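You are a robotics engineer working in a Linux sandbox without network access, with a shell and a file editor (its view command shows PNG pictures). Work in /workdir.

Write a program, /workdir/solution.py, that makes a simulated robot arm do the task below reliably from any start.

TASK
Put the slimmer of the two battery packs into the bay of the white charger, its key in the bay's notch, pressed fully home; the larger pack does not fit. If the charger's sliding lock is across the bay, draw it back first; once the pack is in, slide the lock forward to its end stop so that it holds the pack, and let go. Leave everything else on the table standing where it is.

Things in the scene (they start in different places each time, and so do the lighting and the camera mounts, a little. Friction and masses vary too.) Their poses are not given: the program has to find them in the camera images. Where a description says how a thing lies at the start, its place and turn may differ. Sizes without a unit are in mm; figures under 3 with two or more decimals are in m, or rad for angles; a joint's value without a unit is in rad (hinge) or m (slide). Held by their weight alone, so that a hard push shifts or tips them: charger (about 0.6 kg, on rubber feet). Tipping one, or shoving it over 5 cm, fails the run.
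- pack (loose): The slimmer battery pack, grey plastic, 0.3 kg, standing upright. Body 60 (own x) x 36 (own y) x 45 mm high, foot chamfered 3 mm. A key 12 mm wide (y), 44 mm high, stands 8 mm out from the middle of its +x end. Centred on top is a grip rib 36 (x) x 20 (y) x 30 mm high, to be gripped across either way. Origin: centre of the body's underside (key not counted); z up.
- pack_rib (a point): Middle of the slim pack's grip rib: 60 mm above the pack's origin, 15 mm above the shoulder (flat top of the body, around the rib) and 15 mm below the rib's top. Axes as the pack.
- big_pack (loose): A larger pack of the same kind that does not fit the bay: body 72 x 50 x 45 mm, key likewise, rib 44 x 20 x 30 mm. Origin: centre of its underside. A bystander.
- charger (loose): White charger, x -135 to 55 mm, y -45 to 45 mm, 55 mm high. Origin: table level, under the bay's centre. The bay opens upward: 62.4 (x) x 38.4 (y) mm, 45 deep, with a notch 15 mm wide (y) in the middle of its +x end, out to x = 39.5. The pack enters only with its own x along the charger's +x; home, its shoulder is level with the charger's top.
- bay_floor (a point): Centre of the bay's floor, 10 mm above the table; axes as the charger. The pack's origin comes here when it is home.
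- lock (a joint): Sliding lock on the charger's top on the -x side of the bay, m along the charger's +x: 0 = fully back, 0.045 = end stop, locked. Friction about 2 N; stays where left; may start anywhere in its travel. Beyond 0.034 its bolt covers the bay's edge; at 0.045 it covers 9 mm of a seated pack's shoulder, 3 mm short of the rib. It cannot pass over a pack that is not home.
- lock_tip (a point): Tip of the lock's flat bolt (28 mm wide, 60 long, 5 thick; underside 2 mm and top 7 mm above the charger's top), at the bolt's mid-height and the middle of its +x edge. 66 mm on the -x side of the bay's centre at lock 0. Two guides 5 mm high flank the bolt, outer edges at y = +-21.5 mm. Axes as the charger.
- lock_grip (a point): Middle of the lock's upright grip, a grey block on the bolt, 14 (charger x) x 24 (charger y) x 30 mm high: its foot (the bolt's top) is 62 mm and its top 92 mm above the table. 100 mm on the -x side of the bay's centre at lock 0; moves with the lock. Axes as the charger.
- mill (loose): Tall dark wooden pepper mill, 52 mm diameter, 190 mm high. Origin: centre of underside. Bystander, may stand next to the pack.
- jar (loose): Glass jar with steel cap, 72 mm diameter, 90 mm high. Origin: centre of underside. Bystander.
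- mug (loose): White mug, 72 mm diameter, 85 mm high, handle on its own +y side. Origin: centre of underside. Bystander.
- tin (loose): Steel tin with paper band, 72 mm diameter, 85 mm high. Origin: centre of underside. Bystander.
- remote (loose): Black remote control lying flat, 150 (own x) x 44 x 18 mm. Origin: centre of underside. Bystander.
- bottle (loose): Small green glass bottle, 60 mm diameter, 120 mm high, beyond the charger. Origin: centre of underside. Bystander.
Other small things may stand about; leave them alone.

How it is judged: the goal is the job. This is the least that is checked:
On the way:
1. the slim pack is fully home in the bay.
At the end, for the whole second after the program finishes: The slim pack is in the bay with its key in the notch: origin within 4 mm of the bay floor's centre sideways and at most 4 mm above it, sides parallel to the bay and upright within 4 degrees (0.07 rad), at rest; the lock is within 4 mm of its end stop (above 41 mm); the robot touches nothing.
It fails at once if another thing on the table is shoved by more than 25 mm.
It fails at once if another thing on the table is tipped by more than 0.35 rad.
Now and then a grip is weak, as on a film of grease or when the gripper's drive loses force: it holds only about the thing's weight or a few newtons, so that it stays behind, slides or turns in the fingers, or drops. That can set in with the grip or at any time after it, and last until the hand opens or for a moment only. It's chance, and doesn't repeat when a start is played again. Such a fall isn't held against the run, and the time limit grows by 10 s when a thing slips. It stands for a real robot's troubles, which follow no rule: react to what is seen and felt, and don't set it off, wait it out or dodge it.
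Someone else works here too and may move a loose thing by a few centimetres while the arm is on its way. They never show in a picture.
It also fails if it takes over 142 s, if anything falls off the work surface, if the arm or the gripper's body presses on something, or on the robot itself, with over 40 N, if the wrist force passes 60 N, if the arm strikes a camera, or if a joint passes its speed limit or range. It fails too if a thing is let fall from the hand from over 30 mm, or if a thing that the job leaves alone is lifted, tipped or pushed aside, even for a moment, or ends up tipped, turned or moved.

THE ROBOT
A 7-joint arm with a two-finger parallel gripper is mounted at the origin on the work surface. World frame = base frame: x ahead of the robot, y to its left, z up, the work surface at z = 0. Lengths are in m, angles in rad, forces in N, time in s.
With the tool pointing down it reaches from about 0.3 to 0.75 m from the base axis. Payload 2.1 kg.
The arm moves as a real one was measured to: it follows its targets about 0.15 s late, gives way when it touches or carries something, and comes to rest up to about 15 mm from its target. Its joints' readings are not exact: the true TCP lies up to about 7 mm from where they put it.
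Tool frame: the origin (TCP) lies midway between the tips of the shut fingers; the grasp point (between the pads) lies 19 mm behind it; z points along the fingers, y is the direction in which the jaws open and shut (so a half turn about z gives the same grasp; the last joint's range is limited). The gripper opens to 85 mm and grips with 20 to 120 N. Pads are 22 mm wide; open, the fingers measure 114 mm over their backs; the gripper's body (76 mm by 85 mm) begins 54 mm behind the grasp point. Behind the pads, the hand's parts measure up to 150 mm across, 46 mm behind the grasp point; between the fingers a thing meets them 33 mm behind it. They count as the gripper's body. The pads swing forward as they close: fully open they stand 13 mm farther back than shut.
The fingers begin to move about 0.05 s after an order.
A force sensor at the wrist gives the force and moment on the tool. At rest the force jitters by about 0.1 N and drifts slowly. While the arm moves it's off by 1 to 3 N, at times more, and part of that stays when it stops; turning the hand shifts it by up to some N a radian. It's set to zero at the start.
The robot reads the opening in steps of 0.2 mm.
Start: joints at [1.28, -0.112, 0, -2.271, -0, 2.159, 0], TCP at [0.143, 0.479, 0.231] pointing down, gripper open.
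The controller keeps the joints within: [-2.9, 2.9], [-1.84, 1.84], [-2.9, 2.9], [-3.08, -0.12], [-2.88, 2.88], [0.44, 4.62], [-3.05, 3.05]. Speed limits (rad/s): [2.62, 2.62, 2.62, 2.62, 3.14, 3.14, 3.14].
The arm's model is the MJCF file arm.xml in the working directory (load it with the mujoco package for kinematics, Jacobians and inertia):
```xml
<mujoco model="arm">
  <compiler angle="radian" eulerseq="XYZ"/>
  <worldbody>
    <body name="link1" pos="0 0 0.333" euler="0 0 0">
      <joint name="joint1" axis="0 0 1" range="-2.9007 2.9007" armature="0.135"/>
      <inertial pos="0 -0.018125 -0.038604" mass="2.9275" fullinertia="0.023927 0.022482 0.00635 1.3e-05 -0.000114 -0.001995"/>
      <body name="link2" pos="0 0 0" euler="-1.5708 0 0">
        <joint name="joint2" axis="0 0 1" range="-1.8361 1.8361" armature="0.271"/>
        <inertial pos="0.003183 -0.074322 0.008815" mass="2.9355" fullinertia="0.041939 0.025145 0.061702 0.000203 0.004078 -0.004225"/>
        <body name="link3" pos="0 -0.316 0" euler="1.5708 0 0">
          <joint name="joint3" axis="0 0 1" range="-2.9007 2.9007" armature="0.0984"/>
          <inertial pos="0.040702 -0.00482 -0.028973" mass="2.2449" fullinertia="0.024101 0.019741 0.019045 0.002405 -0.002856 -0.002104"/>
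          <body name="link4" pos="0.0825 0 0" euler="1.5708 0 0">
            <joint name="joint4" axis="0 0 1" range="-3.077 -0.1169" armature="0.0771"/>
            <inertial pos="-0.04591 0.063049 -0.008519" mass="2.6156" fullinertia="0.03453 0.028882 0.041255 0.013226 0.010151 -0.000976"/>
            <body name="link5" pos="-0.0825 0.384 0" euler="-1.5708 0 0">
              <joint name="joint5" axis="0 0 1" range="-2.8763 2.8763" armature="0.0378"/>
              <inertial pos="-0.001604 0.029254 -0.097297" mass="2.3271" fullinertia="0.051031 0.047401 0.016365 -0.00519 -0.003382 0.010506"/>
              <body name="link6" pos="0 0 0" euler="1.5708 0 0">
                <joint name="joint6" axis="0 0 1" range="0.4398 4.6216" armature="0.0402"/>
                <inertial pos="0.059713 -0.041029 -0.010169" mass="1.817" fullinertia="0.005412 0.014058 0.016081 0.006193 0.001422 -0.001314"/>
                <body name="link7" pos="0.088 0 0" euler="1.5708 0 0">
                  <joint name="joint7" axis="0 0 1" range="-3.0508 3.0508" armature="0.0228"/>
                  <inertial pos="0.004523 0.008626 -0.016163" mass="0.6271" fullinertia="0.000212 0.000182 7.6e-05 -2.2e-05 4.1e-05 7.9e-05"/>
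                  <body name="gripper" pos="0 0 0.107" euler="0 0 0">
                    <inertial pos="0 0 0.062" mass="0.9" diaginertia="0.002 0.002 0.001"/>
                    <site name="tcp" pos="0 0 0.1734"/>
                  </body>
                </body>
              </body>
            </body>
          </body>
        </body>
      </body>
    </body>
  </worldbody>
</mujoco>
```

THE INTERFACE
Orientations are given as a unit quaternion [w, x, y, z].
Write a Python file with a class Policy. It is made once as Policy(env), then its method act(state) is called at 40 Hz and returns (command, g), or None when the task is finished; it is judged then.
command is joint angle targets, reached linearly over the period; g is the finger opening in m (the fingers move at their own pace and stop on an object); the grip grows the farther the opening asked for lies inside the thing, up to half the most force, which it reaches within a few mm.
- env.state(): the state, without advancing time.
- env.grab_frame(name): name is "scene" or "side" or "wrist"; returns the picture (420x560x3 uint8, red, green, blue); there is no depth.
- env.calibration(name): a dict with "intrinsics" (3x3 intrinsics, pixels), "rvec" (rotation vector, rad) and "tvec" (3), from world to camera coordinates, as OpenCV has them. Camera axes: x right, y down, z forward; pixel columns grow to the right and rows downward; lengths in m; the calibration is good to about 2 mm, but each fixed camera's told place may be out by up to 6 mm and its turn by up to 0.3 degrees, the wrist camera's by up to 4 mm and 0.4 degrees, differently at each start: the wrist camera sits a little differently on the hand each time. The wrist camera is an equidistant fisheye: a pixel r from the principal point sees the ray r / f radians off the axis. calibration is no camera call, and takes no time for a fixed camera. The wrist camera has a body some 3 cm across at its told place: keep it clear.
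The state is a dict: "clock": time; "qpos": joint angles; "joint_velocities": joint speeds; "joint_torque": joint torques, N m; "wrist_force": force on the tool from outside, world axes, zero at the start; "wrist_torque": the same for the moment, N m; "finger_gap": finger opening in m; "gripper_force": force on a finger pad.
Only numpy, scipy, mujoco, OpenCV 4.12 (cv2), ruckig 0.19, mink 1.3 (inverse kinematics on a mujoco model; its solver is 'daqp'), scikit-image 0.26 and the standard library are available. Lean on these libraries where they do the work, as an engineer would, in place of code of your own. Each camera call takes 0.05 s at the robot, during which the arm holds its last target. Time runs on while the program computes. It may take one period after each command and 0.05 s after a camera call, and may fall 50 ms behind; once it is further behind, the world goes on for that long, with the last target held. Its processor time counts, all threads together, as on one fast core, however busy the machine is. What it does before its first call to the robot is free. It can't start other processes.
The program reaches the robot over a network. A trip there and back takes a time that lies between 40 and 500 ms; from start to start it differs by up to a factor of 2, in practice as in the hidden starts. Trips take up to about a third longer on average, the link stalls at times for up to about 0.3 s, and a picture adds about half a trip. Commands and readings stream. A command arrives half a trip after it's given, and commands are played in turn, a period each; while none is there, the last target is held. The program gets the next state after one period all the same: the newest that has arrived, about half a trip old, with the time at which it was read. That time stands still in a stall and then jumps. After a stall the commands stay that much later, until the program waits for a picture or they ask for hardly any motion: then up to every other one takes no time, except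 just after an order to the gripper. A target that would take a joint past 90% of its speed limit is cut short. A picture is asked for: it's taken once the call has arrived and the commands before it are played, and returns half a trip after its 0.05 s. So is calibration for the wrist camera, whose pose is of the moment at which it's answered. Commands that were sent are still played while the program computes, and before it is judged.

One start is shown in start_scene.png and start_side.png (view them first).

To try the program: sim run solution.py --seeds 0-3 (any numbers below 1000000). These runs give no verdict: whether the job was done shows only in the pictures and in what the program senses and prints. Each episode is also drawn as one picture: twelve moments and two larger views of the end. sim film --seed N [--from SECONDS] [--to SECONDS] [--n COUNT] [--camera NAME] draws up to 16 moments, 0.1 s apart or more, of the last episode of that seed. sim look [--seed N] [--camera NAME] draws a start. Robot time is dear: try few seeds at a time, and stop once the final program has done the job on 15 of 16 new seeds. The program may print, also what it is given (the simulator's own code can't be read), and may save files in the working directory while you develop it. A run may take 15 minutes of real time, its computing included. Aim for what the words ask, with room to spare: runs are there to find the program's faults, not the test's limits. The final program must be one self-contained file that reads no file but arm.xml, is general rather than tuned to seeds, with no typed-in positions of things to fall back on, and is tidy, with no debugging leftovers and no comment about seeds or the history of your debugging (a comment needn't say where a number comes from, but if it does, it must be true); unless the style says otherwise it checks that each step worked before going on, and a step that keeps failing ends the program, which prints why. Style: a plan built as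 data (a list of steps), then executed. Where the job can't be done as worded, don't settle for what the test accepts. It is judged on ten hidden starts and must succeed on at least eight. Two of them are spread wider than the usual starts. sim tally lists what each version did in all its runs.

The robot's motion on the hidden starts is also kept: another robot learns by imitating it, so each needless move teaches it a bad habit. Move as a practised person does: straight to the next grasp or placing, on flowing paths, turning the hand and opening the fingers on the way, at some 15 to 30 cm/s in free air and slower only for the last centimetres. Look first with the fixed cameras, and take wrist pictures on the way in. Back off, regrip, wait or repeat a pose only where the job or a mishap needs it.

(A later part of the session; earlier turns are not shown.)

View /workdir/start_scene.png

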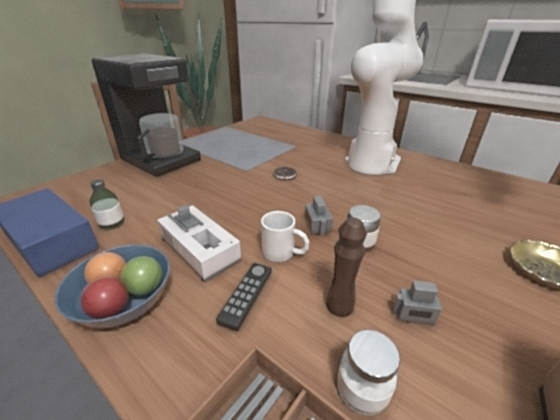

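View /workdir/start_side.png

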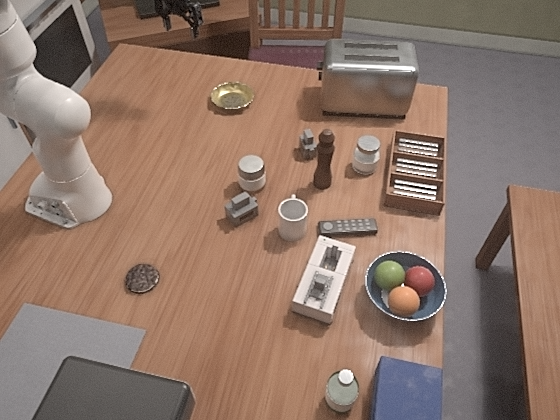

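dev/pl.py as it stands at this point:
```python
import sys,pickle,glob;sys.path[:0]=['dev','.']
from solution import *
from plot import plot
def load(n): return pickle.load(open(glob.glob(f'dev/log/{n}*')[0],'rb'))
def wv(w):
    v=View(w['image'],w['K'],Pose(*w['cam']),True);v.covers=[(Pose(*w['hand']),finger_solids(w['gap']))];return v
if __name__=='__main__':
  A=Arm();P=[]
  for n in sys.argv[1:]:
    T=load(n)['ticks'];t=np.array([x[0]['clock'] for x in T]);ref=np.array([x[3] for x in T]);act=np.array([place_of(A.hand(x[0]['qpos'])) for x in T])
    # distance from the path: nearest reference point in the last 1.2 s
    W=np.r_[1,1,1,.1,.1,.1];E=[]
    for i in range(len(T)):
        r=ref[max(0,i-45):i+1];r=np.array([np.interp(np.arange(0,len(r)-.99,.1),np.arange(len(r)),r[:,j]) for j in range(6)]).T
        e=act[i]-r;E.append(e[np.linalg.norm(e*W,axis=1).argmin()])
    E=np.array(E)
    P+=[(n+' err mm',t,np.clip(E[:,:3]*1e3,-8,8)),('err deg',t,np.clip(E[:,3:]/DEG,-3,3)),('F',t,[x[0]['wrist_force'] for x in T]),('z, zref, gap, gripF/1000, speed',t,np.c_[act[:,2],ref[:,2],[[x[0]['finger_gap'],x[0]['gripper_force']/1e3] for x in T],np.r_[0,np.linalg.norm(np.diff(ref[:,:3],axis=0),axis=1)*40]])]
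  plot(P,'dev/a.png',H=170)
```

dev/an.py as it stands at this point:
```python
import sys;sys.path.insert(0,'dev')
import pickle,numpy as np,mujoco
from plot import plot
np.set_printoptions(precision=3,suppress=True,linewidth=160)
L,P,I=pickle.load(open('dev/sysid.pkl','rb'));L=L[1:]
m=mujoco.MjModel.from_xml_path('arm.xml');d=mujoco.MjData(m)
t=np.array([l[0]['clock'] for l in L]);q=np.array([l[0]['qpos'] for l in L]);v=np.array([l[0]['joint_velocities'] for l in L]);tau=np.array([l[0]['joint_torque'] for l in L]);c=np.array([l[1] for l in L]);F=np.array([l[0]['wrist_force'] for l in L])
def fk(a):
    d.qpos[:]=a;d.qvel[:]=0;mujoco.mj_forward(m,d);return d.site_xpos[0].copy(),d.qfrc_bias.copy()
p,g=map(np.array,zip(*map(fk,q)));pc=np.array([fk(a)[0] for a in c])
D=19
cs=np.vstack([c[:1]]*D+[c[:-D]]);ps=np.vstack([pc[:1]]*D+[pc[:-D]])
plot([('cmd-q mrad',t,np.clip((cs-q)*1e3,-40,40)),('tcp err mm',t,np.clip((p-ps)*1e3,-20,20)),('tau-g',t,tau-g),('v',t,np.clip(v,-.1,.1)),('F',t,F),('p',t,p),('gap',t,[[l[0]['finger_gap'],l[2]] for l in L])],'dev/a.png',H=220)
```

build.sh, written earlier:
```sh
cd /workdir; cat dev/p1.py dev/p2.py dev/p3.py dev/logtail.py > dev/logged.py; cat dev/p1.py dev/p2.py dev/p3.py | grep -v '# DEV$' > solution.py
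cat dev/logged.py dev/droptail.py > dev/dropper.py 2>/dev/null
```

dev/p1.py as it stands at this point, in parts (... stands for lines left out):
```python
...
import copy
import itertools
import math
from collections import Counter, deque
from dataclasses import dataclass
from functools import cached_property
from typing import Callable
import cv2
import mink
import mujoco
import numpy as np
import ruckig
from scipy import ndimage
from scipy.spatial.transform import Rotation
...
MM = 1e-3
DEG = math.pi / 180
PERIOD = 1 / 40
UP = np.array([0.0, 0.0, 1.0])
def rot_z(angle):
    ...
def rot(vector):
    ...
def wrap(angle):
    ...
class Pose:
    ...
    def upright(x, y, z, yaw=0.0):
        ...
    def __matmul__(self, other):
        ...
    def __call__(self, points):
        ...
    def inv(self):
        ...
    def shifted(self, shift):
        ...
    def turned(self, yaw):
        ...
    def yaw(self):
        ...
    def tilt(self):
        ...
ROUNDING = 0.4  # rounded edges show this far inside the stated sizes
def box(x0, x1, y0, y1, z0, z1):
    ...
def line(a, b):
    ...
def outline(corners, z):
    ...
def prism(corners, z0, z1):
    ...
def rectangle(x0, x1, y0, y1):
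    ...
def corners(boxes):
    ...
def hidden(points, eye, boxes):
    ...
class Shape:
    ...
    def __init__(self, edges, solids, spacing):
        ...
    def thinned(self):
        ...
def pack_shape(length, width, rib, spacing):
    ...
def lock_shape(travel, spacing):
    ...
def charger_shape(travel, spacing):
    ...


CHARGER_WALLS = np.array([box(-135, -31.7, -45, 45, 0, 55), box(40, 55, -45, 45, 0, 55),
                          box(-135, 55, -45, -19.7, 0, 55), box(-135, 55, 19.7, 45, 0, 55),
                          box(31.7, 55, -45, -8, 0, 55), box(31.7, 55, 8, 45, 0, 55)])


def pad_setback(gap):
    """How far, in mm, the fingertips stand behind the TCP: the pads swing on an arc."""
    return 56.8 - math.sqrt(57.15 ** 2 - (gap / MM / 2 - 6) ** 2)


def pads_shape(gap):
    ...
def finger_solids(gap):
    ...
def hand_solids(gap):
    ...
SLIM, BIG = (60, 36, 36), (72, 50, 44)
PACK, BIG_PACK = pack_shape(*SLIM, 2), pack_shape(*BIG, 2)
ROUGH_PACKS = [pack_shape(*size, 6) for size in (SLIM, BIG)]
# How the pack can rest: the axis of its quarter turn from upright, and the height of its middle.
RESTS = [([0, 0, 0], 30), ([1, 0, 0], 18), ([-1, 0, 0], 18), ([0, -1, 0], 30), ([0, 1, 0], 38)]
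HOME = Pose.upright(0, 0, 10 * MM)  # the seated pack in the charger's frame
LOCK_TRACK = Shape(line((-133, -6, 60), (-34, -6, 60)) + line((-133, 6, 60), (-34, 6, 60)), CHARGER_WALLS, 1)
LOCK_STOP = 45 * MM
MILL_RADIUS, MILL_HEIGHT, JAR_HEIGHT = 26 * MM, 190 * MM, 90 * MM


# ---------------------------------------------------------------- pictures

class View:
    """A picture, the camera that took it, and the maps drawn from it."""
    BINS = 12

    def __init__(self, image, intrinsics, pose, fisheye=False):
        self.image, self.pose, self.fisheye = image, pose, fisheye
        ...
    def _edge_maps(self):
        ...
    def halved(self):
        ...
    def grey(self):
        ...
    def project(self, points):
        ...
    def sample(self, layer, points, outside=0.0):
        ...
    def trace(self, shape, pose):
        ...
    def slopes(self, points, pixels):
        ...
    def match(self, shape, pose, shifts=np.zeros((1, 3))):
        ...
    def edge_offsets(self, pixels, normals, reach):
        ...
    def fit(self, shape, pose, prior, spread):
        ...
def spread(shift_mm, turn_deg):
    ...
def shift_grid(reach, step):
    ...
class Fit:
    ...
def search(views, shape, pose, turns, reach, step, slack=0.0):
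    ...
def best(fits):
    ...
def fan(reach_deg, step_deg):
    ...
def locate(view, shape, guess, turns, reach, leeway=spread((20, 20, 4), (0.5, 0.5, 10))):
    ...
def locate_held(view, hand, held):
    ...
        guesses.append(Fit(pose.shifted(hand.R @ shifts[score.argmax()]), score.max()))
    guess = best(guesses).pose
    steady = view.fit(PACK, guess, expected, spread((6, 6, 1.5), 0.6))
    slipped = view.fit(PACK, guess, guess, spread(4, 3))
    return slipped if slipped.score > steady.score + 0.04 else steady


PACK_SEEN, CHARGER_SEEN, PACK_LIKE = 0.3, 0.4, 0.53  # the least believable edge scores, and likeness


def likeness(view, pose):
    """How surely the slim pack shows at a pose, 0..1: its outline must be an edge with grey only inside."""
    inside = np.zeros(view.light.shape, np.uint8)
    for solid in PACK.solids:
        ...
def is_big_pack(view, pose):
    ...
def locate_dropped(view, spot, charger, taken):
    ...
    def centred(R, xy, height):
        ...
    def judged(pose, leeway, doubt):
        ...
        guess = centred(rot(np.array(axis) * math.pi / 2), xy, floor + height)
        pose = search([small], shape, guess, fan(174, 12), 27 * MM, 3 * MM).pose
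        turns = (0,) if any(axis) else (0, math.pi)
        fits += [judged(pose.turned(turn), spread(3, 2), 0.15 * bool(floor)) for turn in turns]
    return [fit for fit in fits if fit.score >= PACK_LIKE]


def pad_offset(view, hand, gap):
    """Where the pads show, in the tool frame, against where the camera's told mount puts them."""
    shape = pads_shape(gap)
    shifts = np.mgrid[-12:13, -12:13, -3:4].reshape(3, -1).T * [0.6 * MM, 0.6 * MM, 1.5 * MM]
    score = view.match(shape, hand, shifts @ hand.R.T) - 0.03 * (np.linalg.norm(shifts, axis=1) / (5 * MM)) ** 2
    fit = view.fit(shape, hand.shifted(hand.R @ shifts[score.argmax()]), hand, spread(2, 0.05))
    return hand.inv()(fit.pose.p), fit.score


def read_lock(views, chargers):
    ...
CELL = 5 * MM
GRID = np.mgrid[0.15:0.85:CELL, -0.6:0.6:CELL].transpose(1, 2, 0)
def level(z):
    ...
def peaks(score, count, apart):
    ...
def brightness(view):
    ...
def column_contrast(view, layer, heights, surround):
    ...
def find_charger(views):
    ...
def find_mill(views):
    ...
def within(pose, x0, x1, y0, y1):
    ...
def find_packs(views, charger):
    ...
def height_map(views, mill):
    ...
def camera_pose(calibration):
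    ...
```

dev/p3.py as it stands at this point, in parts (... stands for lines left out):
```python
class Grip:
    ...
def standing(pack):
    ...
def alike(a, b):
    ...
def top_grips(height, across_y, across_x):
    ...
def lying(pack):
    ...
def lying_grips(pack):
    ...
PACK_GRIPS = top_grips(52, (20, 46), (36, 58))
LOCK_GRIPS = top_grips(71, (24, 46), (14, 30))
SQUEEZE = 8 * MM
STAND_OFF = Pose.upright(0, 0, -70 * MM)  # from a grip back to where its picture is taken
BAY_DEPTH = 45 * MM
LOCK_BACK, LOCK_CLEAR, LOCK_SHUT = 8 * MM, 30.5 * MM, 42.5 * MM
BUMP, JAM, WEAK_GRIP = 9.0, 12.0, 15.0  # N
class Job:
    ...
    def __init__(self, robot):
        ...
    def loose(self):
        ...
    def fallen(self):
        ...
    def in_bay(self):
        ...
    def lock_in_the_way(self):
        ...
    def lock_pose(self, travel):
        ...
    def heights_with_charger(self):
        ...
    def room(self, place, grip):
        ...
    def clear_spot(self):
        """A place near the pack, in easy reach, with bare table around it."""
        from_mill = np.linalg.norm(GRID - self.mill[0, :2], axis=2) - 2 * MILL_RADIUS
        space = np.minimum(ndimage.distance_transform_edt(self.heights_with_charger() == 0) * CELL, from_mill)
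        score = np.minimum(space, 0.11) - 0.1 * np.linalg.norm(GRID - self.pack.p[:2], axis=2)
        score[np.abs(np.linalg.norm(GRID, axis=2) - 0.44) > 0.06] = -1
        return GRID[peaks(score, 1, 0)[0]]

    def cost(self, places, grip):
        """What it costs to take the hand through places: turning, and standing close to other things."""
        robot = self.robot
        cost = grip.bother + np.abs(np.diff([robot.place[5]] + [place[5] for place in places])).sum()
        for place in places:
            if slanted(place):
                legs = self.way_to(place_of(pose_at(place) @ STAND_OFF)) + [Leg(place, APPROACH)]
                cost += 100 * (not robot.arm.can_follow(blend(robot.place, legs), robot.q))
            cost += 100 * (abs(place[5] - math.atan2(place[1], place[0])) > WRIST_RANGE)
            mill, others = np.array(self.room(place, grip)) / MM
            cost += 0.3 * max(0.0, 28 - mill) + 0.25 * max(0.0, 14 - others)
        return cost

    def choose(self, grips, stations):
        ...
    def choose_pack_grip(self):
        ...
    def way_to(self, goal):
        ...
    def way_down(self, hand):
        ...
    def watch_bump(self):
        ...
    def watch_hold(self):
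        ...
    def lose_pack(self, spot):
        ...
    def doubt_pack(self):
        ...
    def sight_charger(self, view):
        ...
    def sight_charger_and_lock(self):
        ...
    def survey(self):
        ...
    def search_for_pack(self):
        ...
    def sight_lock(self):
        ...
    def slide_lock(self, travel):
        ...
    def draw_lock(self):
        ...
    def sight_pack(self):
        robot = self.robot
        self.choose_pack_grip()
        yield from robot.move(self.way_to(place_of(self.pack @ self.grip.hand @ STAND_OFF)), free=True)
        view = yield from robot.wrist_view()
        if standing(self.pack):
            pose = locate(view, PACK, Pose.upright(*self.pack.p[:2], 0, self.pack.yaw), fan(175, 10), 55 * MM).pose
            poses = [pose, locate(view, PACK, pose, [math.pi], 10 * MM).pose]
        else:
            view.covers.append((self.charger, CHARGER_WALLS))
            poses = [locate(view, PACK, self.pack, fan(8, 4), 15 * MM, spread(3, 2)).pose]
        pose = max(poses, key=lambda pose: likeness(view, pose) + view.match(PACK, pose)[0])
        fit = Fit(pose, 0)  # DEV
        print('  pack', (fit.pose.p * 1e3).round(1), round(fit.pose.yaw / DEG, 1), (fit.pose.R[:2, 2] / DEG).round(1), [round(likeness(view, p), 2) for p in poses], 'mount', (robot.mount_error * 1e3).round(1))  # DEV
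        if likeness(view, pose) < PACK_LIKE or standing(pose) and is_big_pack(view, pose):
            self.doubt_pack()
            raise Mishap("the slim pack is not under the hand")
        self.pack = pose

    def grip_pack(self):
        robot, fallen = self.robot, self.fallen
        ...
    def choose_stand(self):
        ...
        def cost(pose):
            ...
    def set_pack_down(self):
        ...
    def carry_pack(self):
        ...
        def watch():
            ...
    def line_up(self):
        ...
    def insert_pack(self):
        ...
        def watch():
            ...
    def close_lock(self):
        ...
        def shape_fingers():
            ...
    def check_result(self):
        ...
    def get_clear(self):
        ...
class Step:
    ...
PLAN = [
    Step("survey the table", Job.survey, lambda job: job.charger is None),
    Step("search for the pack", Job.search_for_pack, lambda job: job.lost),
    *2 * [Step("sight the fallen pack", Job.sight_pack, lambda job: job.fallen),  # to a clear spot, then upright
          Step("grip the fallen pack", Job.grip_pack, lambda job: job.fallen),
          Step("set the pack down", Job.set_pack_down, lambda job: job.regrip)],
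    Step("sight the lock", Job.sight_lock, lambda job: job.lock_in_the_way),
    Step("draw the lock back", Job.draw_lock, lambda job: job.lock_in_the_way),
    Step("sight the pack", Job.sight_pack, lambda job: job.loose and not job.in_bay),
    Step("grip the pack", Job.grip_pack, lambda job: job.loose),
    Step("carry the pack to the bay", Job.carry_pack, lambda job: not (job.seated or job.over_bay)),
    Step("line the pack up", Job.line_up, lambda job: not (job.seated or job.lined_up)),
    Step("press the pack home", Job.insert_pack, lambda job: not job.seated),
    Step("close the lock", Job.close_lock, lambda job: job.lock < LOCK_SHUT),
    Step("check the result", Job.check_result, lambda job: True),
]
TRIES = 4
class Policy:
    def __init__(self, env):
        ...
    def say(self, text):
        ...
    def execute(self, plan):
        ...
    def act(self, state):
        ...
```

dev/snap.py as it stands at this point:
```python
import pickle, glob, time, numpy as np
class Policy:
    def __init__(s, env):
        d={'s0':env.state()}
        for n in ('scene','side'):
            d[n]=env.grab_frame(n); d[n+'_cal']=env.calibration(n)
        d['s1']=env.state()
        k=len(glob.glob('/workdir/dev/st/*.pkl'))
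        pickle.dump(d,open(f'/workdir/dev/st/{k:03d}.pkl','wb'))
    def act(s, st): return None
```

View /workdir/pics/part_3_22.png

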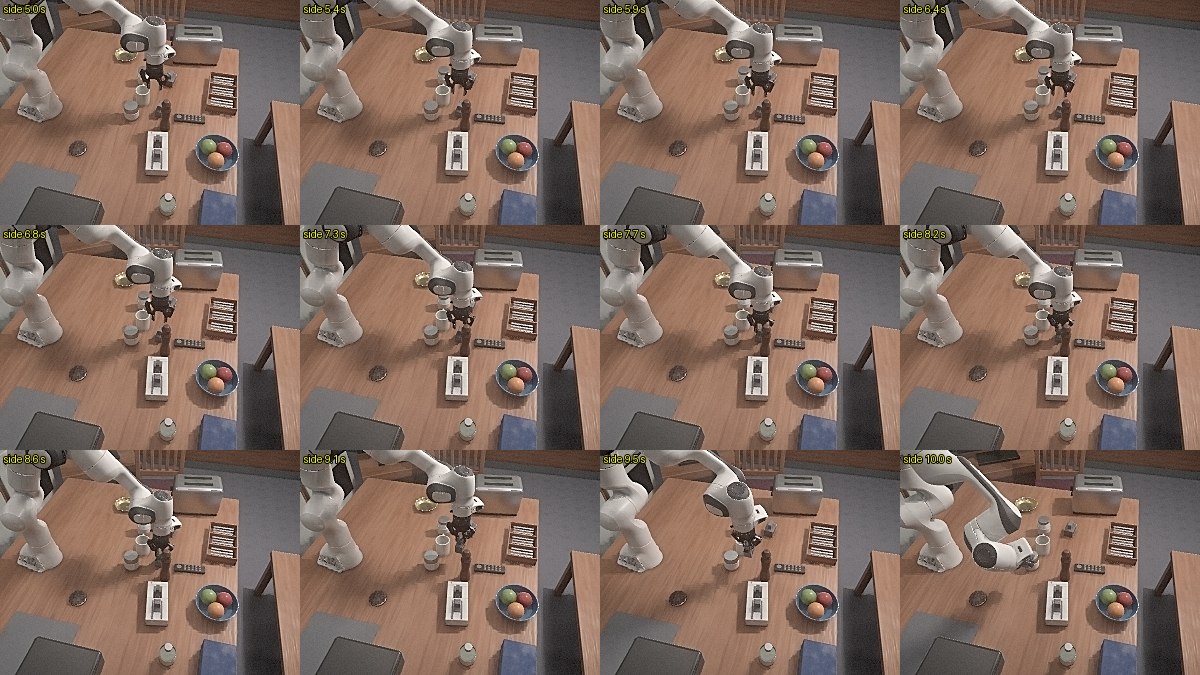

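```bash
cd /workdir && cat > dev/t13.py <<'E'
from pl import *
np.set_printoptions(precision=3,suppress=True,linewidth=170)
ims=[]
for n in sys.argv[1:]:
    L=load(n);T=L['ticks']
    class Env:
        def state(s): return T[0][0]
    r=Robot(Env());r.mount=1;j=Job(r)
    r.fixed_views=lambda:[View(im,np.c_[f*np.eye(2),c],Pose(R,p)) for im,f,c,R,p in L['fixed'][0]]
    list(j.survey())
    w=[w for w in L['wrist'] if np.linalg.norm(w['hand'][1][:2]-j.pack.p[:2])<.03][0];v=wv(w)
    for k in (0,1):
        if k: j.pack=locate(v,PACK,j.pack,fan(20,10),.055).pose; r.place=place_of(Pose(*w['hand']))
        for g in PACK_GRIPS:
            ps=[place_of(s@g.hand) for s in (j.pack,j.charger@HOME)];print('  ',k,g.bother,[np.array(j.room(p,g))*1e3 for p in ps],[round(p[5],2) for p in ps],round(j.cost(ps,g),1))
    im=cv2.resize(v.image,None,fx=2,fy=2)
    a=np.linspace(0,6.3,60)
    for z in (0,.095,.17):
        for p in v.project(np.c_[j.mill[0,0]+.026*np.cos(a),j.mill[0,1]+.026*np.sin(a),0*a+z]): cv2.circle(im,np.int32(2*p+.5),1,(0,255,0),-1)
    ims.append(im)
cv2.imwrite('dev/a.png',np.vstack(ims)[...,::-1])
E
python dev/t13.py 215624.14140
```

View /workdir/dev/a.png

```text
   0 0.0 [array([ -8.28, -10.  ]), array([67.07 , 45.419])] [np.float64(1.57), np.float64(1.75)] 17.3
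   0 2.0 [array([-8.729, -3.431]), array([34.559, 12.353])] [np.float64(3.14), np.float64(-2.97)] 125.7
   0 0.0 [array([ 13.586, -10.   ]), array([11.821, 45.419])] [np.float64(-1.57), np.float64(-1.4)] 18.2
   0 2.0 [array([-8.729, -3.431]), array([34.559, 12.353])] [np.float64(-0.0), np.float64(0.17)] 19.3
   1 0.0 [array([ -6.129, -10.   ]), array([67.07 , 45.419])] [np.float64(1.46), np.float64(1.75)] 16.6
   1 2.0 [array([-6.132, -9.928]), array([34.559, 12.353])] [np.float64(3.03), np.float64(-2.97)] 126.1
   1 0.0 [array([  7.212, -10.   ]), array([11.821, 45.419])] [np.float64(-1.68), np.float64(-1.4)] 20.6
   1 2.0 [array([-6.132, -9.928]), array([34.559, 12.353])] [np.float64(-0.11), np.float64(0.17)] 20.6
```

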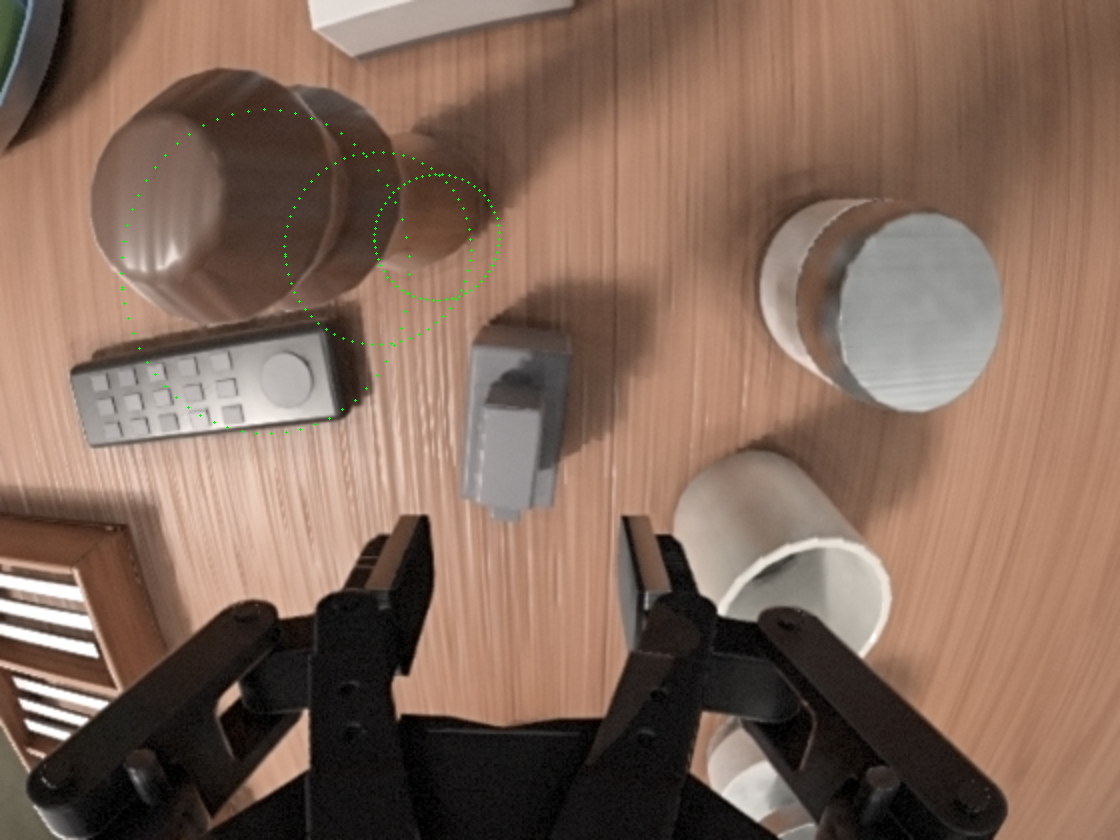

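```bash
cd /workdir && cat > dev/t14.py <<'E'
from pl import *
rows=[]
for n in sys.argv[1:]:
    L=load(n);vs=[View(im,np.c_[f*np.eye(2),c],Pose(R,p)) for im,f,c,R,p in L['fixed'][0]];m=find_mill(vs)
    for v in vs:
        d=np.r_[m-v.pose.p[:2],0];d/=np.linalg.norm(d);s=np.cross(d,UP)
        zz,ss=np.mgrid[220:-30:-.5,-50:50:.5]*MM
        P=np.r_[m,0]+ss[...,None]*s+zz[...,None]*UP
        im=v.sample(v.image,P).copy();im[:,[48,100,152]]=(0,255,0);im[40::40,::4]=(255,255,0);rows.append(im)
    print(m,[v.pose.p.round(2) for v in vs])
cv2.imwrite('dev/a.png',np.vstack([np.hstack(rows[:8]),np.hstack(rows[8:])])[...,::-1])
E
python dev/t14.py 215624.14140 215624.16751 215623.97675 215624.08839 215514.48 215220.59 215221.02 215240.41
```

View /workdir/dev/a.png

```text
[0.6  0.03] [array([0.96, 0.38, 0.47]), array([ 0.71, -0.72,  0.97])]
[0.45  0.055] [array([0.95, 0.35, 0.48]), array([ 0.71, -0.7 ,  0.96])]
[0.585 0.2  ] [array([0.97, 0.36, 0.45]), array([ 0.71, -0.71,  0.97])]
[ 0.455 -0.005] [array([0.95, 0.34, 0.45]), array([ 0.71, -0.7 ,  0.98])]
[0.475 0.215] [array([0.97, 0.37, 0.46]), array([ 0.7 , -0.71,  0.98])]
[0.575 0.03 ] [array([0.97, 0.36, 0.45]), array([ 0.73, -0.73,  0.95])]
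[0.475 0.215] [array([0.97, 0.37, 0.46]), array([ 0.7 , -0.71,  0.98])]
[0.575 0.035] [array([0.96, 0.35, 0.46]), array([ 0.71, -0.72,  0.95])]
```

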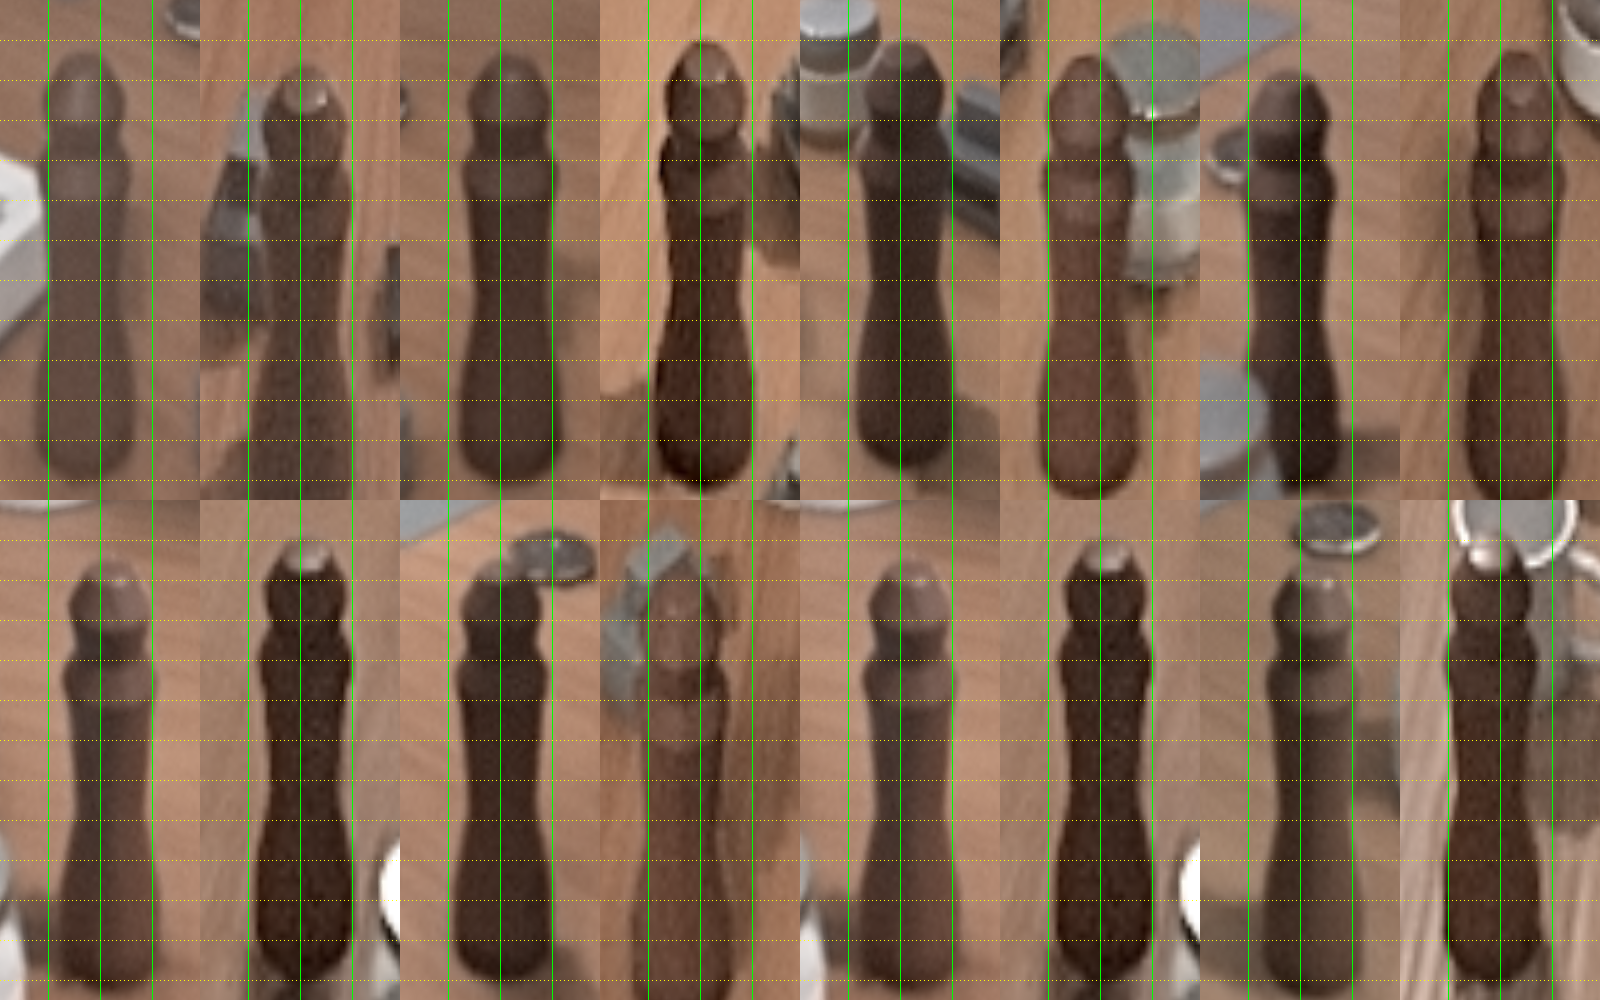

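```bash
cd /workdir && python - <<'E'
def sub(f,a,b):
    s=open(f).read(); assert s.count(a)==1,(f,a,s.count(a)); open(f,'w').write(s.replace(a,b))
sub('dev/p1.py','''def pad_setback(''','''def mill_shape(eye):
    """The mill's outline from an eye in its frame: the parts of its balls' rims that no other ball covers."""
    centres, radii = MILL_BALLS[:, :3], MILL_BALLS[:, 3]
    distance = np.linalg.norm(centres - eye, axis=1)
    rays = (centres - eye) / distance[:, None]
    angles = np.linspace(0, 2 * math.pi, 61)[:, None]
    edges = []
    for centre, radius, ray, far in zip(centres, radii, rays, distance):
        side = np.cross(ray, UP) / np.linalg.norm(np.cross(ray, UP))
        rim = centre + radius * (np.cos(angles) * side + np.sin(angles) * np.cross(ray, side)) / math.sqrt(1 - (radius / far) ** 2)
        sight = (rim - eye) / np.linalg.norm(rim - eye, axis=1, keepdims=True)
        free = (np.linalg.norm(np.cross(sight[:, None], rays), axis=2) * distance > radii - 0.2 * MM).all(1) & (rim[:, 2] > 0)
        edges += [(rim[k], rim[k + 1]) for k in np.flatnonzero(free[:-1] & free[1:])]
    return Shape(edges, np.zeros((0, 2, 3)), 3)


def pad_setback(''')
sub('dev/p1.py','''190 * MM, 90 * MM
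''','''190 * MM, 90 * MM
# The mill as a stack of balls (x, y, z, radius), after its outline in the pictures.
MILL_BALLS = np.array([[0, 0, z, np.interp(z, [20, 72, 120, 132, 150, 170], [25, 17, 20.5, 23, 15, 20])]
                       for z in (*range(12, 133, 8), 150, 170)]) * MM
''')
sub('dev/p1.py','''def pad_offset(''','''def locate_mill(views, spot, reach):
    """Fit the mill's outline near a spot on the table."""
    for scaled, shifts in (([view.halved for view in views], shift_grid(reach, 2 * MM)), (views, shift_grid(5 * MM, MM))):
        pose = Pose.upright(*spot, 0)
        score = np.mean([view.match(mill_shape(view.pose.p - pose.p), pose, shifts) for view in scaled], 0)
        spot = spot + shifts[score.argmax(), :2]
    return Fit(Pose.upright(*spot, 0), float(score.max()))


def pad_offset(''')
E
sh dev/build.sh; cat > dev/t15.py <<'E'
from pl import *
import time
np.set_printoptions(precision=1,suppress=True,linewidth=170)
ims=[];seen=set()
for f in sorted(glob.glob('dev/log/*.pkl'),reverse=True):
    L=pickle.load(open(f,'rb'))
    if not L['wrist']: continue
    vs=[View(im,np.c_[f*np.eye(2),c],Pose(R,p)) for im,f,c,R,p in L['fixed'][0]];m=find_mill(vs)
    key=tuple(vs[0].pose.p.round(4))
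    if key in seen: continue
    seen.add(key)
    t=time.time();F=locate_mill(vs,m,.02);t=time.time()-t;out=[];k=0
    for w in L['wrist']:
        d=np.linalg.norm(w['hand'][1][:2]-F.pose.p[:2])
        if d<.2:
            v=wv(w);G=locate_mill([v],F.pose.p[:2],.016);n=len(v.trace(mill_shape(v.pose.p-G.pose.p),G.pose)[0])
            out.append(f'd{d*1e3:.0f} {(G.pose.p-F.pose.p)[:2]*1e3} {G.score:.2f} n{n}')
            if k==0:
                im=v.image.copy();k=1
                for p in v.trace(mill_shape(v.pose.p-G.pose.p),G.pose)[1]: cv2.circle(im,np.int32(p+.5),1,(0,255,0),-1)
                ims.append(cv2.resize(im,(448,336)))
    print(f[8:17],'coarse-fine',(m-F.pose.p[:2])*1e3,round(F.score,2),f'{t:.2f}s pack d {np.linalg.norm(L["wrist"][0]["pack"][1][:2]-F.pose.p[:2])*1e3:.0f}',' | '.join(out[:4]))
ims=(ims+[0*ims[0]]*16)[:16]
cv2.imwrite('dev/a.png',np.vstack([np.hstack(ims[i:i+4]) for i in range(0,16,4)])[...,::-1])
E
python dev/t15.py
```

View /workdir/dev/a.png

```text
215624.16 coarse-fine [ 0. -5.] 0.68 0.02s pack d 127 d127 [8. 4.] 0.45 n116
215624.14 coarse-fine [-4.  8.] 0.54 0.02s pack d 91 d92 [ 2. -5.] 0.39 n102 | d183 [-2. -8.] 0.75 n34 | d193 [-4. -9.] 0.75 n13 | d126 [ 20. -11.] 0.28 n13
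215624.08 coarse-fine [-9.  1.] 0.6 0.03s pack d 280 
215623.97 coarse-fine [7. 2.] 0.6 0.02s pack d 222 
215514.48 coarse-fine [-2. -6.] 0.66 0.02s pack d 204 
215272.49 coarse-fine [5. 9.] 0.51 0.02s pack d 195 d194 [-21. -21.] 0.00 n0 | d146 [ 8. -5.] 0.50 n47
215269.89 coarse-fine [-1.  6.] 0.62 0.03s pack d 233 
215240.41 coarse-fine [ 5. -3.] 0.57 0.02s pack d 280 
215220.64 coarse-fine [-10.   3.] 0.49 0.02s pack d 358 
215220.59 coarse-fine [8. 8.] 0.45 0.02s pack d 135 d136 [-2.  3.] 0.59 n103 | d185 [-21. -21.] 0.00 n0 | d151 [ 1. -7.] 0.55 n46 | d86 [ 1. -4.] 0.43 n101
214520.09 coarse-fine [9. 5.] 0.55 0.03s pack d 262 
214520.07 coarse-fine [ 2. -3.] 0.58 0.02s pack d 134 d134 [ 4. -9.] 0.55 n81
214518.82 coarse-fine [8. 7.] 0.62 0.02s pack d 395 
214516.43 coarse-fine [ 2. -2.] 0.63 0.02s pack d 267 d188 [  7. -10.] 0.55 n98
214489.61 coarse-fine [-3. 14.] 0.55 0.02s pack d 267 
214488.52 coarse-fine [ 8. -1.] 0.48 0.02s pack d 225 
214488.17 coarse-fine [0. 3.] 0.69 0.02s pack d 392 d172 [-19.  20.] 0.31 n21
214486.65 coarse-fine [ 2. -7.] 0.68 0.02s pack d 274 
214241.23 coarse-fine [3. 0.] 0.7 0.02s pack d 246 
214241.05 coarse-fine [ 3. -4.] 0.68 0.02s pack d 90 d91 [ -2. -12.] 0.62 n57
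214231.74 coarse-fine [  3. -11.] 0.51 0.02s pack d 109 d108 [ 5. -2.] 0.42 n66
214229.45 coarse-fine [ 3. -3.] 0.56 0.02s pack d 268
```

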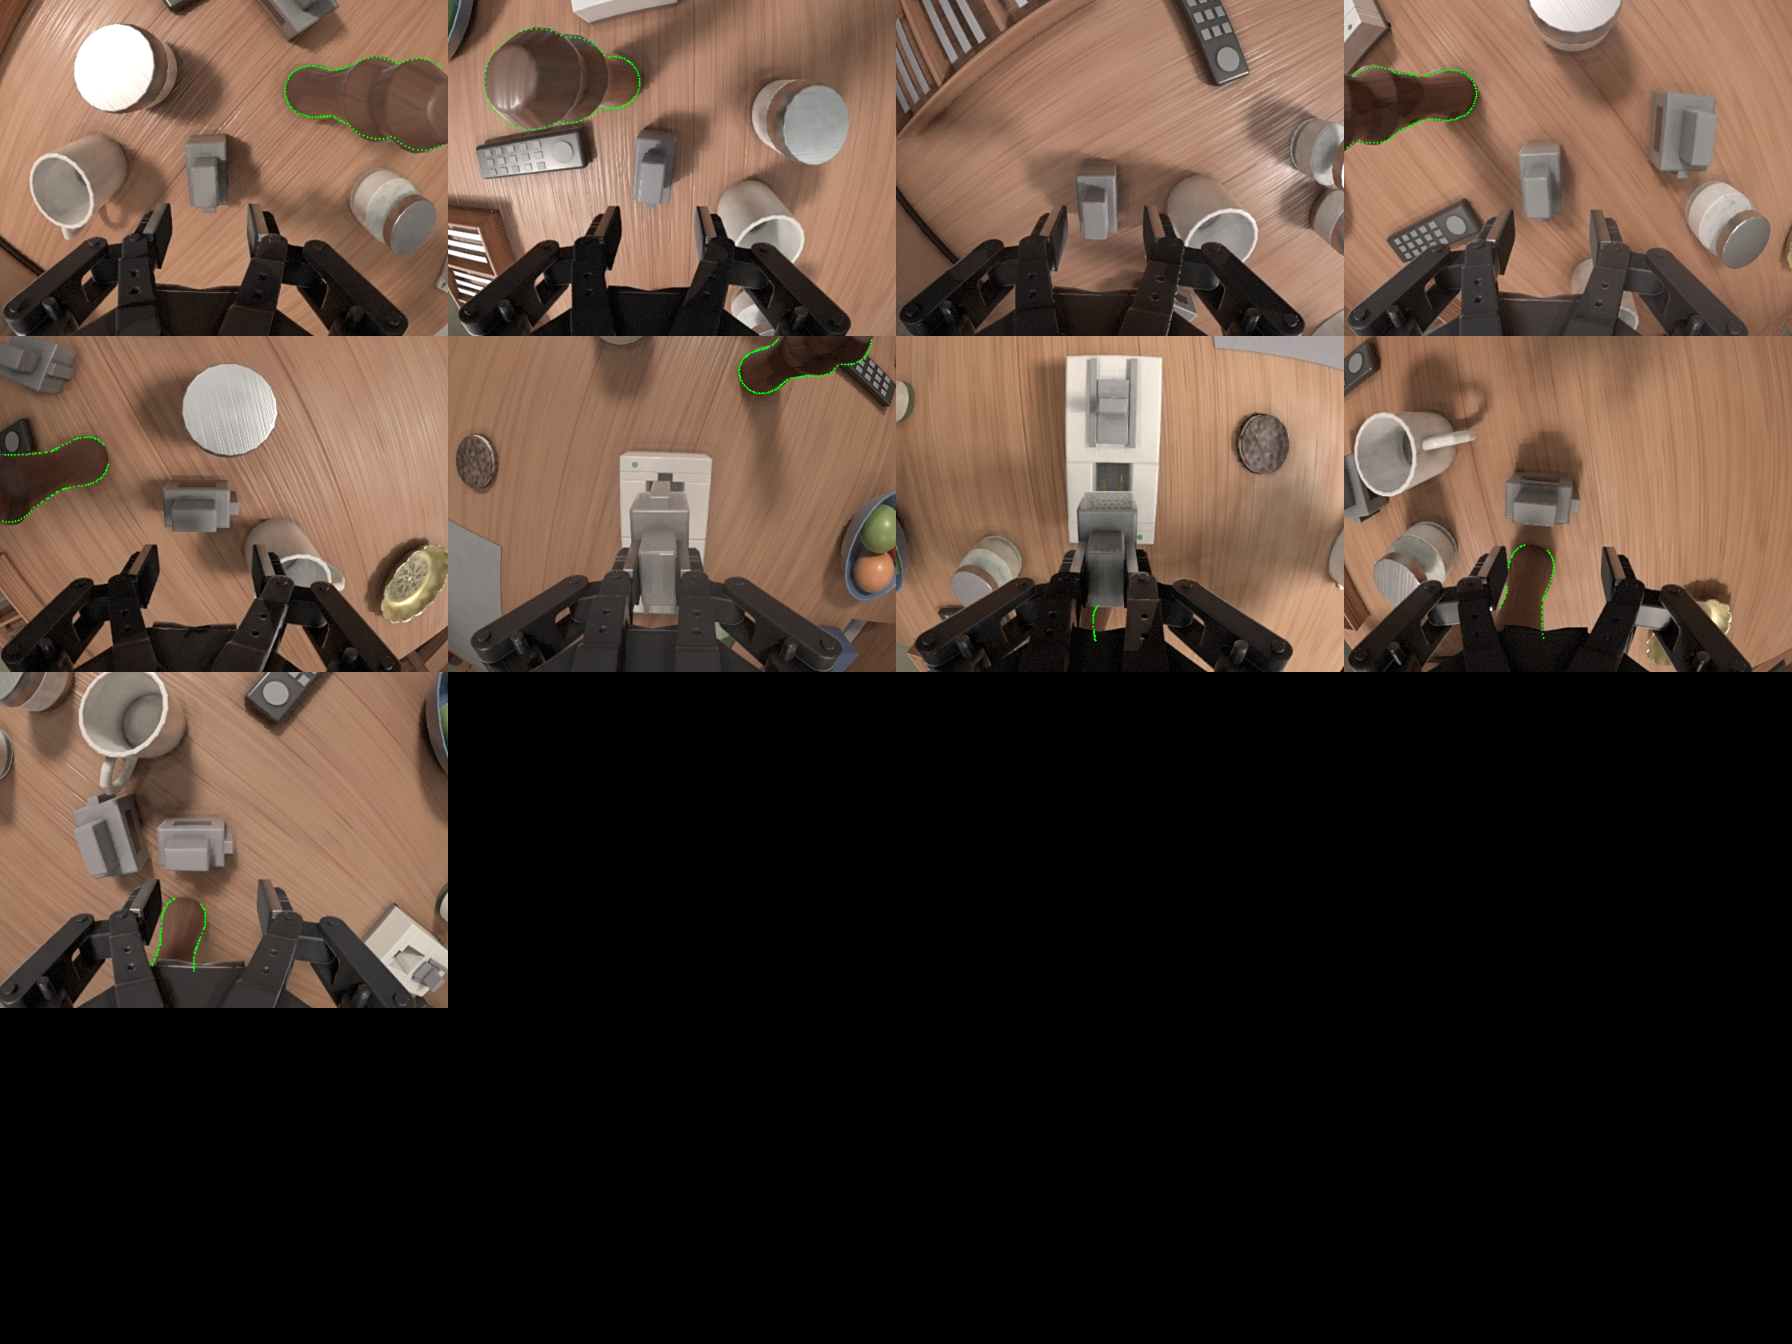

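```bash
cd /workdir && python - <<'E'
def sub(f,a,b):
    s=open(f).read(); assert s.count(a)==1,(f,a,s.count(a)); open(f,'w').write(s.replace(a,b))
sub('dev/p1.py','''    """Fit the mill's outline near a spot on the table."""
    for scaled, shifts in (([view.halved for view in views], shift_grid(reach, 2 * MM)), (views, shift_grid(5 * MM, MM))):
        pose = Pose.upright(*spot, 0)
        score = np.mean([view.match(mill_shape(view.pose.p - pose.p), pose, shifts) for view in scaled], 0)
        spot = spot + shifts[score.argmax(), :2]
    return Fit(Pose.upright(*spot, 0), float(score.max()))
''','''    """The mill's place by its outline near a spot; the spot itself if too little of the outline shows."""
    pose = Pose.upright(*spot, 0)
    for scaled, shifts in (([view.halved for view in views], shift_grid(20 * MM, 2 * MM)),
                           (views, shift_grid(5 * MM, MM))):
        shapes = [mill_shape(view.pose.p - pose.p) for view in scaled]
        score = np.mean([view.match(shape, pose, shifts) for view, shape in zip(scaled, shapes)], 0)
        pose = pose.shifted(shifts[score.argmax()])
    shown = min(len(view.trace(shape, pose)[0]) for view, shape in zip(views, shapes))
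    return pose.p[:2] if shown >= 40 and score.max() > MILL_SEEN else spot
''')
sub('dev/p1.py','def locate_mill(views, spot, reach):','def locate_mill(views, spot):')
sub('dev/p1.py','PACK_SEEN, CHARGER_SEEN, PACK_LIKE = 0.3, 0.4, 0.53  # the least believable edge scores, and likeness','PACK_SEEN, CHARGER_SEEN, MILL_SEEN = 0.3, 0.4, 0.35  # the least believable edge scores\nPACK_LIKE = 0.53  # the least believable likeness')
sub('dev/p1.py','    return GRID[peaks(score, 1, 0)[0]]\n','    return locate_mill(views, GRID[peaks(score, 1, 0)[0]])\n')
sub('dev/p3.py','cost += 0.3 * max(0.0, 28 - mill) + 0.25','cost += 0.02 * max(0.0, 28 - mill) ** 2 + 0.25')
sub('dev/p3.py','''        self.pack = pose

''','''        self.pack = pose
        self.mill[:, :2] = locate_mill([view], self.mill[0, :2])

''')
E
sh dev/build.sh; cat dev/t2.py | head -20; cat > dev/t16.py <<'E'
from pl import *
np.set_printoptions(precision=0,suppress=True,linewidth=170)
for f in sorted(glob.glob('dev/st/*.pkl')):
    d=pickle.load(open(f,'rb'))
    class Env:
        def state(s): return dict(d['s1'])
        def calibration(s,n): return d[n+'_cal']
        def grab_frame(s,n): return d[n]
    r=Robot(Env());r.mount=1;j=Job(r);list(j.survey());j.choose_pack_grip();o=[]
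    for g in PACK_GRIPS:
        ps=[place_of(s@g.hand) for s in (j.pack,j.charger@HOME)];o.append(('*' if g is j.grip else ' ')+f"{np.minimum(99,np.r_[j.room(ps[0],g),j.room(ps[1],g)]*1e3)}{j.cost(ps,g):.0f}".ljust(24))
    print(f[7:10],f'{np.linalg.norm(j.mill[0,:2]-j.pack.p[:2])*1e3:3.0f} {np.linalg.norm(j.mill[0,:2]-j.charger.p[:2])*1e3:3.0f}',*o)
E
python dev/t16.py
```

```text
import sys,pickle,time; sys.path.insert(0,'dev')
from p1 import *
tiles=[]
for k in range(32):
    d=pickle.load(open(f'dev/st/{k:03d}.pkl','rb'))
    t=time.process_time()
    V=[View(d[n],d[n+'_cal']['intrinsics'],camera_pose(d[n+'_cal'])) for n in('scene','side')]
    ch,lock=find_charger(V);mill=find_mill(V);P=find_packs(V,ch.pose);H=height_map(V)
    print(k,round(time.process_time()-t,2),round(ch.score,2),round(lock*1e3,1),P[0].pose.p[:2].round(3),[round(p.score,2) for p in P],'mill d',round(np.linalg.norm(mill-P[0].pose.p[:2]),3),round(np.linalg.norm(mill-ch.pose.p[:2]),3))
    im=cv2.applyColorMap(np.uint8(H/.2*255),cv2.COLORMAP_TURBO)
    c=lambda p:tuple(int(x) for x in ((p[:2]-GRID[0,0])/CELL)[::-1])
    cv2.circle(im,c(mill),5,(255,255,255));cv2.circle(im,c(P[0].pose.p),2,(0,0,255),-1)
    tiles.append(cv2.resize(np.hstack([im,V[1].sample(V[1].image[...,::-1].copy(),level(.03))]),None,fx=1.4,fy=1.4))
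cv2.imwrite('dev/a.png',np.vstack([np.hstack(tiles[i:i+3]) for i in range(0,24,3)]))
000 268 387  [99. 30. 99. 99.]110      [99. 42. 99. 99.]6       *[99. 30. 99. 99.]2        [99. 42. 99. 99.]3      
001 134 442  [16. 13. 99. 41.]8        [35. 23. 99. 56.]105     *[65. 13. 99. 41.]5        [35. 23. 99. 56.]108    
002 109 310  [12. 19. 99. 37.]10       [-11.  14.  99.  57.]37   [12. 19. 99. 37.]10      *[40. 14. 99. 57.]8      
003 246 380 *[99. 57. 99. 40.]3        [99. 57. 99. 18.]110      [99. 57. 99. 40.]3        [99. 57. 99. 18.]4      
004 274 434  [99. 26. 99. 32.]8        [99.  9. 99. 51.]108     *[99. 26. 99. 32.]3        [99.  9. 99. 51.]7      
005  90 440  [-6.  3. 99. 50.]30       [-20.  36.  99.  63.]156  [-6.  3. 99. 50.]30      *[22. 36. 99. 63.]5      
006 267 258 *[ 99. -10.  99.  99.]7    [99. -1. 99. 99.]107      [ 99. -10.  99.  99.]10   [99. -1. 99. 99.]8      
007 392 172 *[99. 99. 99. 49.]1        [99. 99. 73. 53.]111      [99. 99. 50. 49.]3        [99. 99. 73. 53.]3      
008 267 188  [99. 33. 99. 58.]7        [99.  1. 95. 42.]9       *[99. 33. 73. 58.]3        [99.  1. 95. 42.]10     
009 225 505 *[99. 19. 99. 65.]5        [99. 22. 99. 46.]6        [99. 19. 99. 65.]5        [99. 22. 99. 46.]8      
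010 134 380  [ 8.  7. 99. 68.]12       [34. 10. 99. 66.]108      [65.  7. 99. 68.]5       *[34. 10. 99. 66.]5      
011 395 259  [99. 47. 99. 40.]5        [99. 48. 99. 55.]106     *[99. 47. 99. 40.]4        [99. 48. 99. 55.]8      
012 262 252 *[99. 13. 99. 49.]1        [99. 17. 99. 62.]104      [99. 13. 99. 49.]3        [99. 17. 99. 62.]4      
013 204 420  [99. 24. 99. 40.]6        [99. 28. 99. 38.]107     *[82. 24. 99. 40.]3        [99. 28. 99. 38.]7      
014 358 303  [99. 24. 99. 99.]104      [99. 33. 99. 99.]6       *[99. 24. 99. 99.]2        [99. 33. 99. 99.]4      
015 280 248 *[99. 78. 99. 62.]1        [99. 67. 99. 64.]103      [99. 78. 99. 62.]4        [99. 67. 99. 64.]4      
016 135 185 *[46. 29. 99. 90.]1        [28. 43. 87. 80.]109      [46. 29. 66. 90.]4        [64. 43. 87. 80.]5      
017 280 259 *[99. 69. 99. 32.]0        [99. 36. 99. 38.]110      [99. 69. 99. 32.]3        [99. 36. 99. 38.]3      
018 233 395 *[99. 65. 99. 49.]4        [99. 53. 99. 63.]104      [99. 65. 99. 49.]5        [99. 53. 99. 63.]8      
019 222 322  [99. 28. 99. 41.]6        [99. 43. 99. 46.]107     *[99. 28. 99. 41.]3        [99. 43. 99. 46.]7      
020 195 481 *[99. 19. 99. 99.]2        [99. 29. 99. 99.]6        [99. 19. 99. 99.]3        [91. 29. 99. 99.]3      
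021 127 314 *[38. 15. 99. 49.]2        [57. 24. 99. 63.]111      [38. 15. 99. 49.]3        [29. 24. 99. 63.]4      
022  91 126  [ -4. -10.  59.  45.]27   [-2. -2. 27. 12.]133     *[ 23. -10.   4.  45.]21   [-2. -2. 27. 12.]26     
023 403 533 *[99. 35. 99. 40.]1        [99. 36. 99. 55.]103      [99. 35. 99. 40.]5        [99. 36. 99. 55.]5      
024 364 589  [99. 34. 99. 67.]109      [99. 36. 99. 66.]6       *[99. 34. 99. 67.]3        [99. 36. 99. 66.]4      
025 301 483 *[99.  2. 99. 40.]6        [99. -0. 99. 55.]110      [99.  2. 99. 40.]109      [99. -0. 99. 55.]10     
026 242 285 *[99. 44. 99. 99.]1        [99. 66. 99. 99.]106      [99. 44. 99. 99.]3        [99. 66. 99. 99.]3      
027 301 639  [99. 72. 99. 40.]6        [99. 39. 99. 55.]7       *[99. 72. 99. 40.]4        [99. 39. 99. 55.]107    
028 174 157  [99.  9. 59. 26.]6       *[75. 17. 90. 18.]5        [52.  9. 59. 26.]6        [75. 17. 33. 18.]108    
029 242 231  [99. 35. 99. 40.]5        [99. 17. 99. 55.]107     *[99. 35. 99. 40.]4        [99. 17. 99. 55.]108    
030 122 570  [-0. 13. 99. 99.]23       [25. 27. 99. 99.]7       *[57. 13. 99. 99.]3        [25. 27. 99. 99.]6      
031 130 206 *[36. 27. 99. 99.]1        [12. 18. 99. 99.]211      [36. 27. 84. 99.]3        [61. 18. 99. 99.]3
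```

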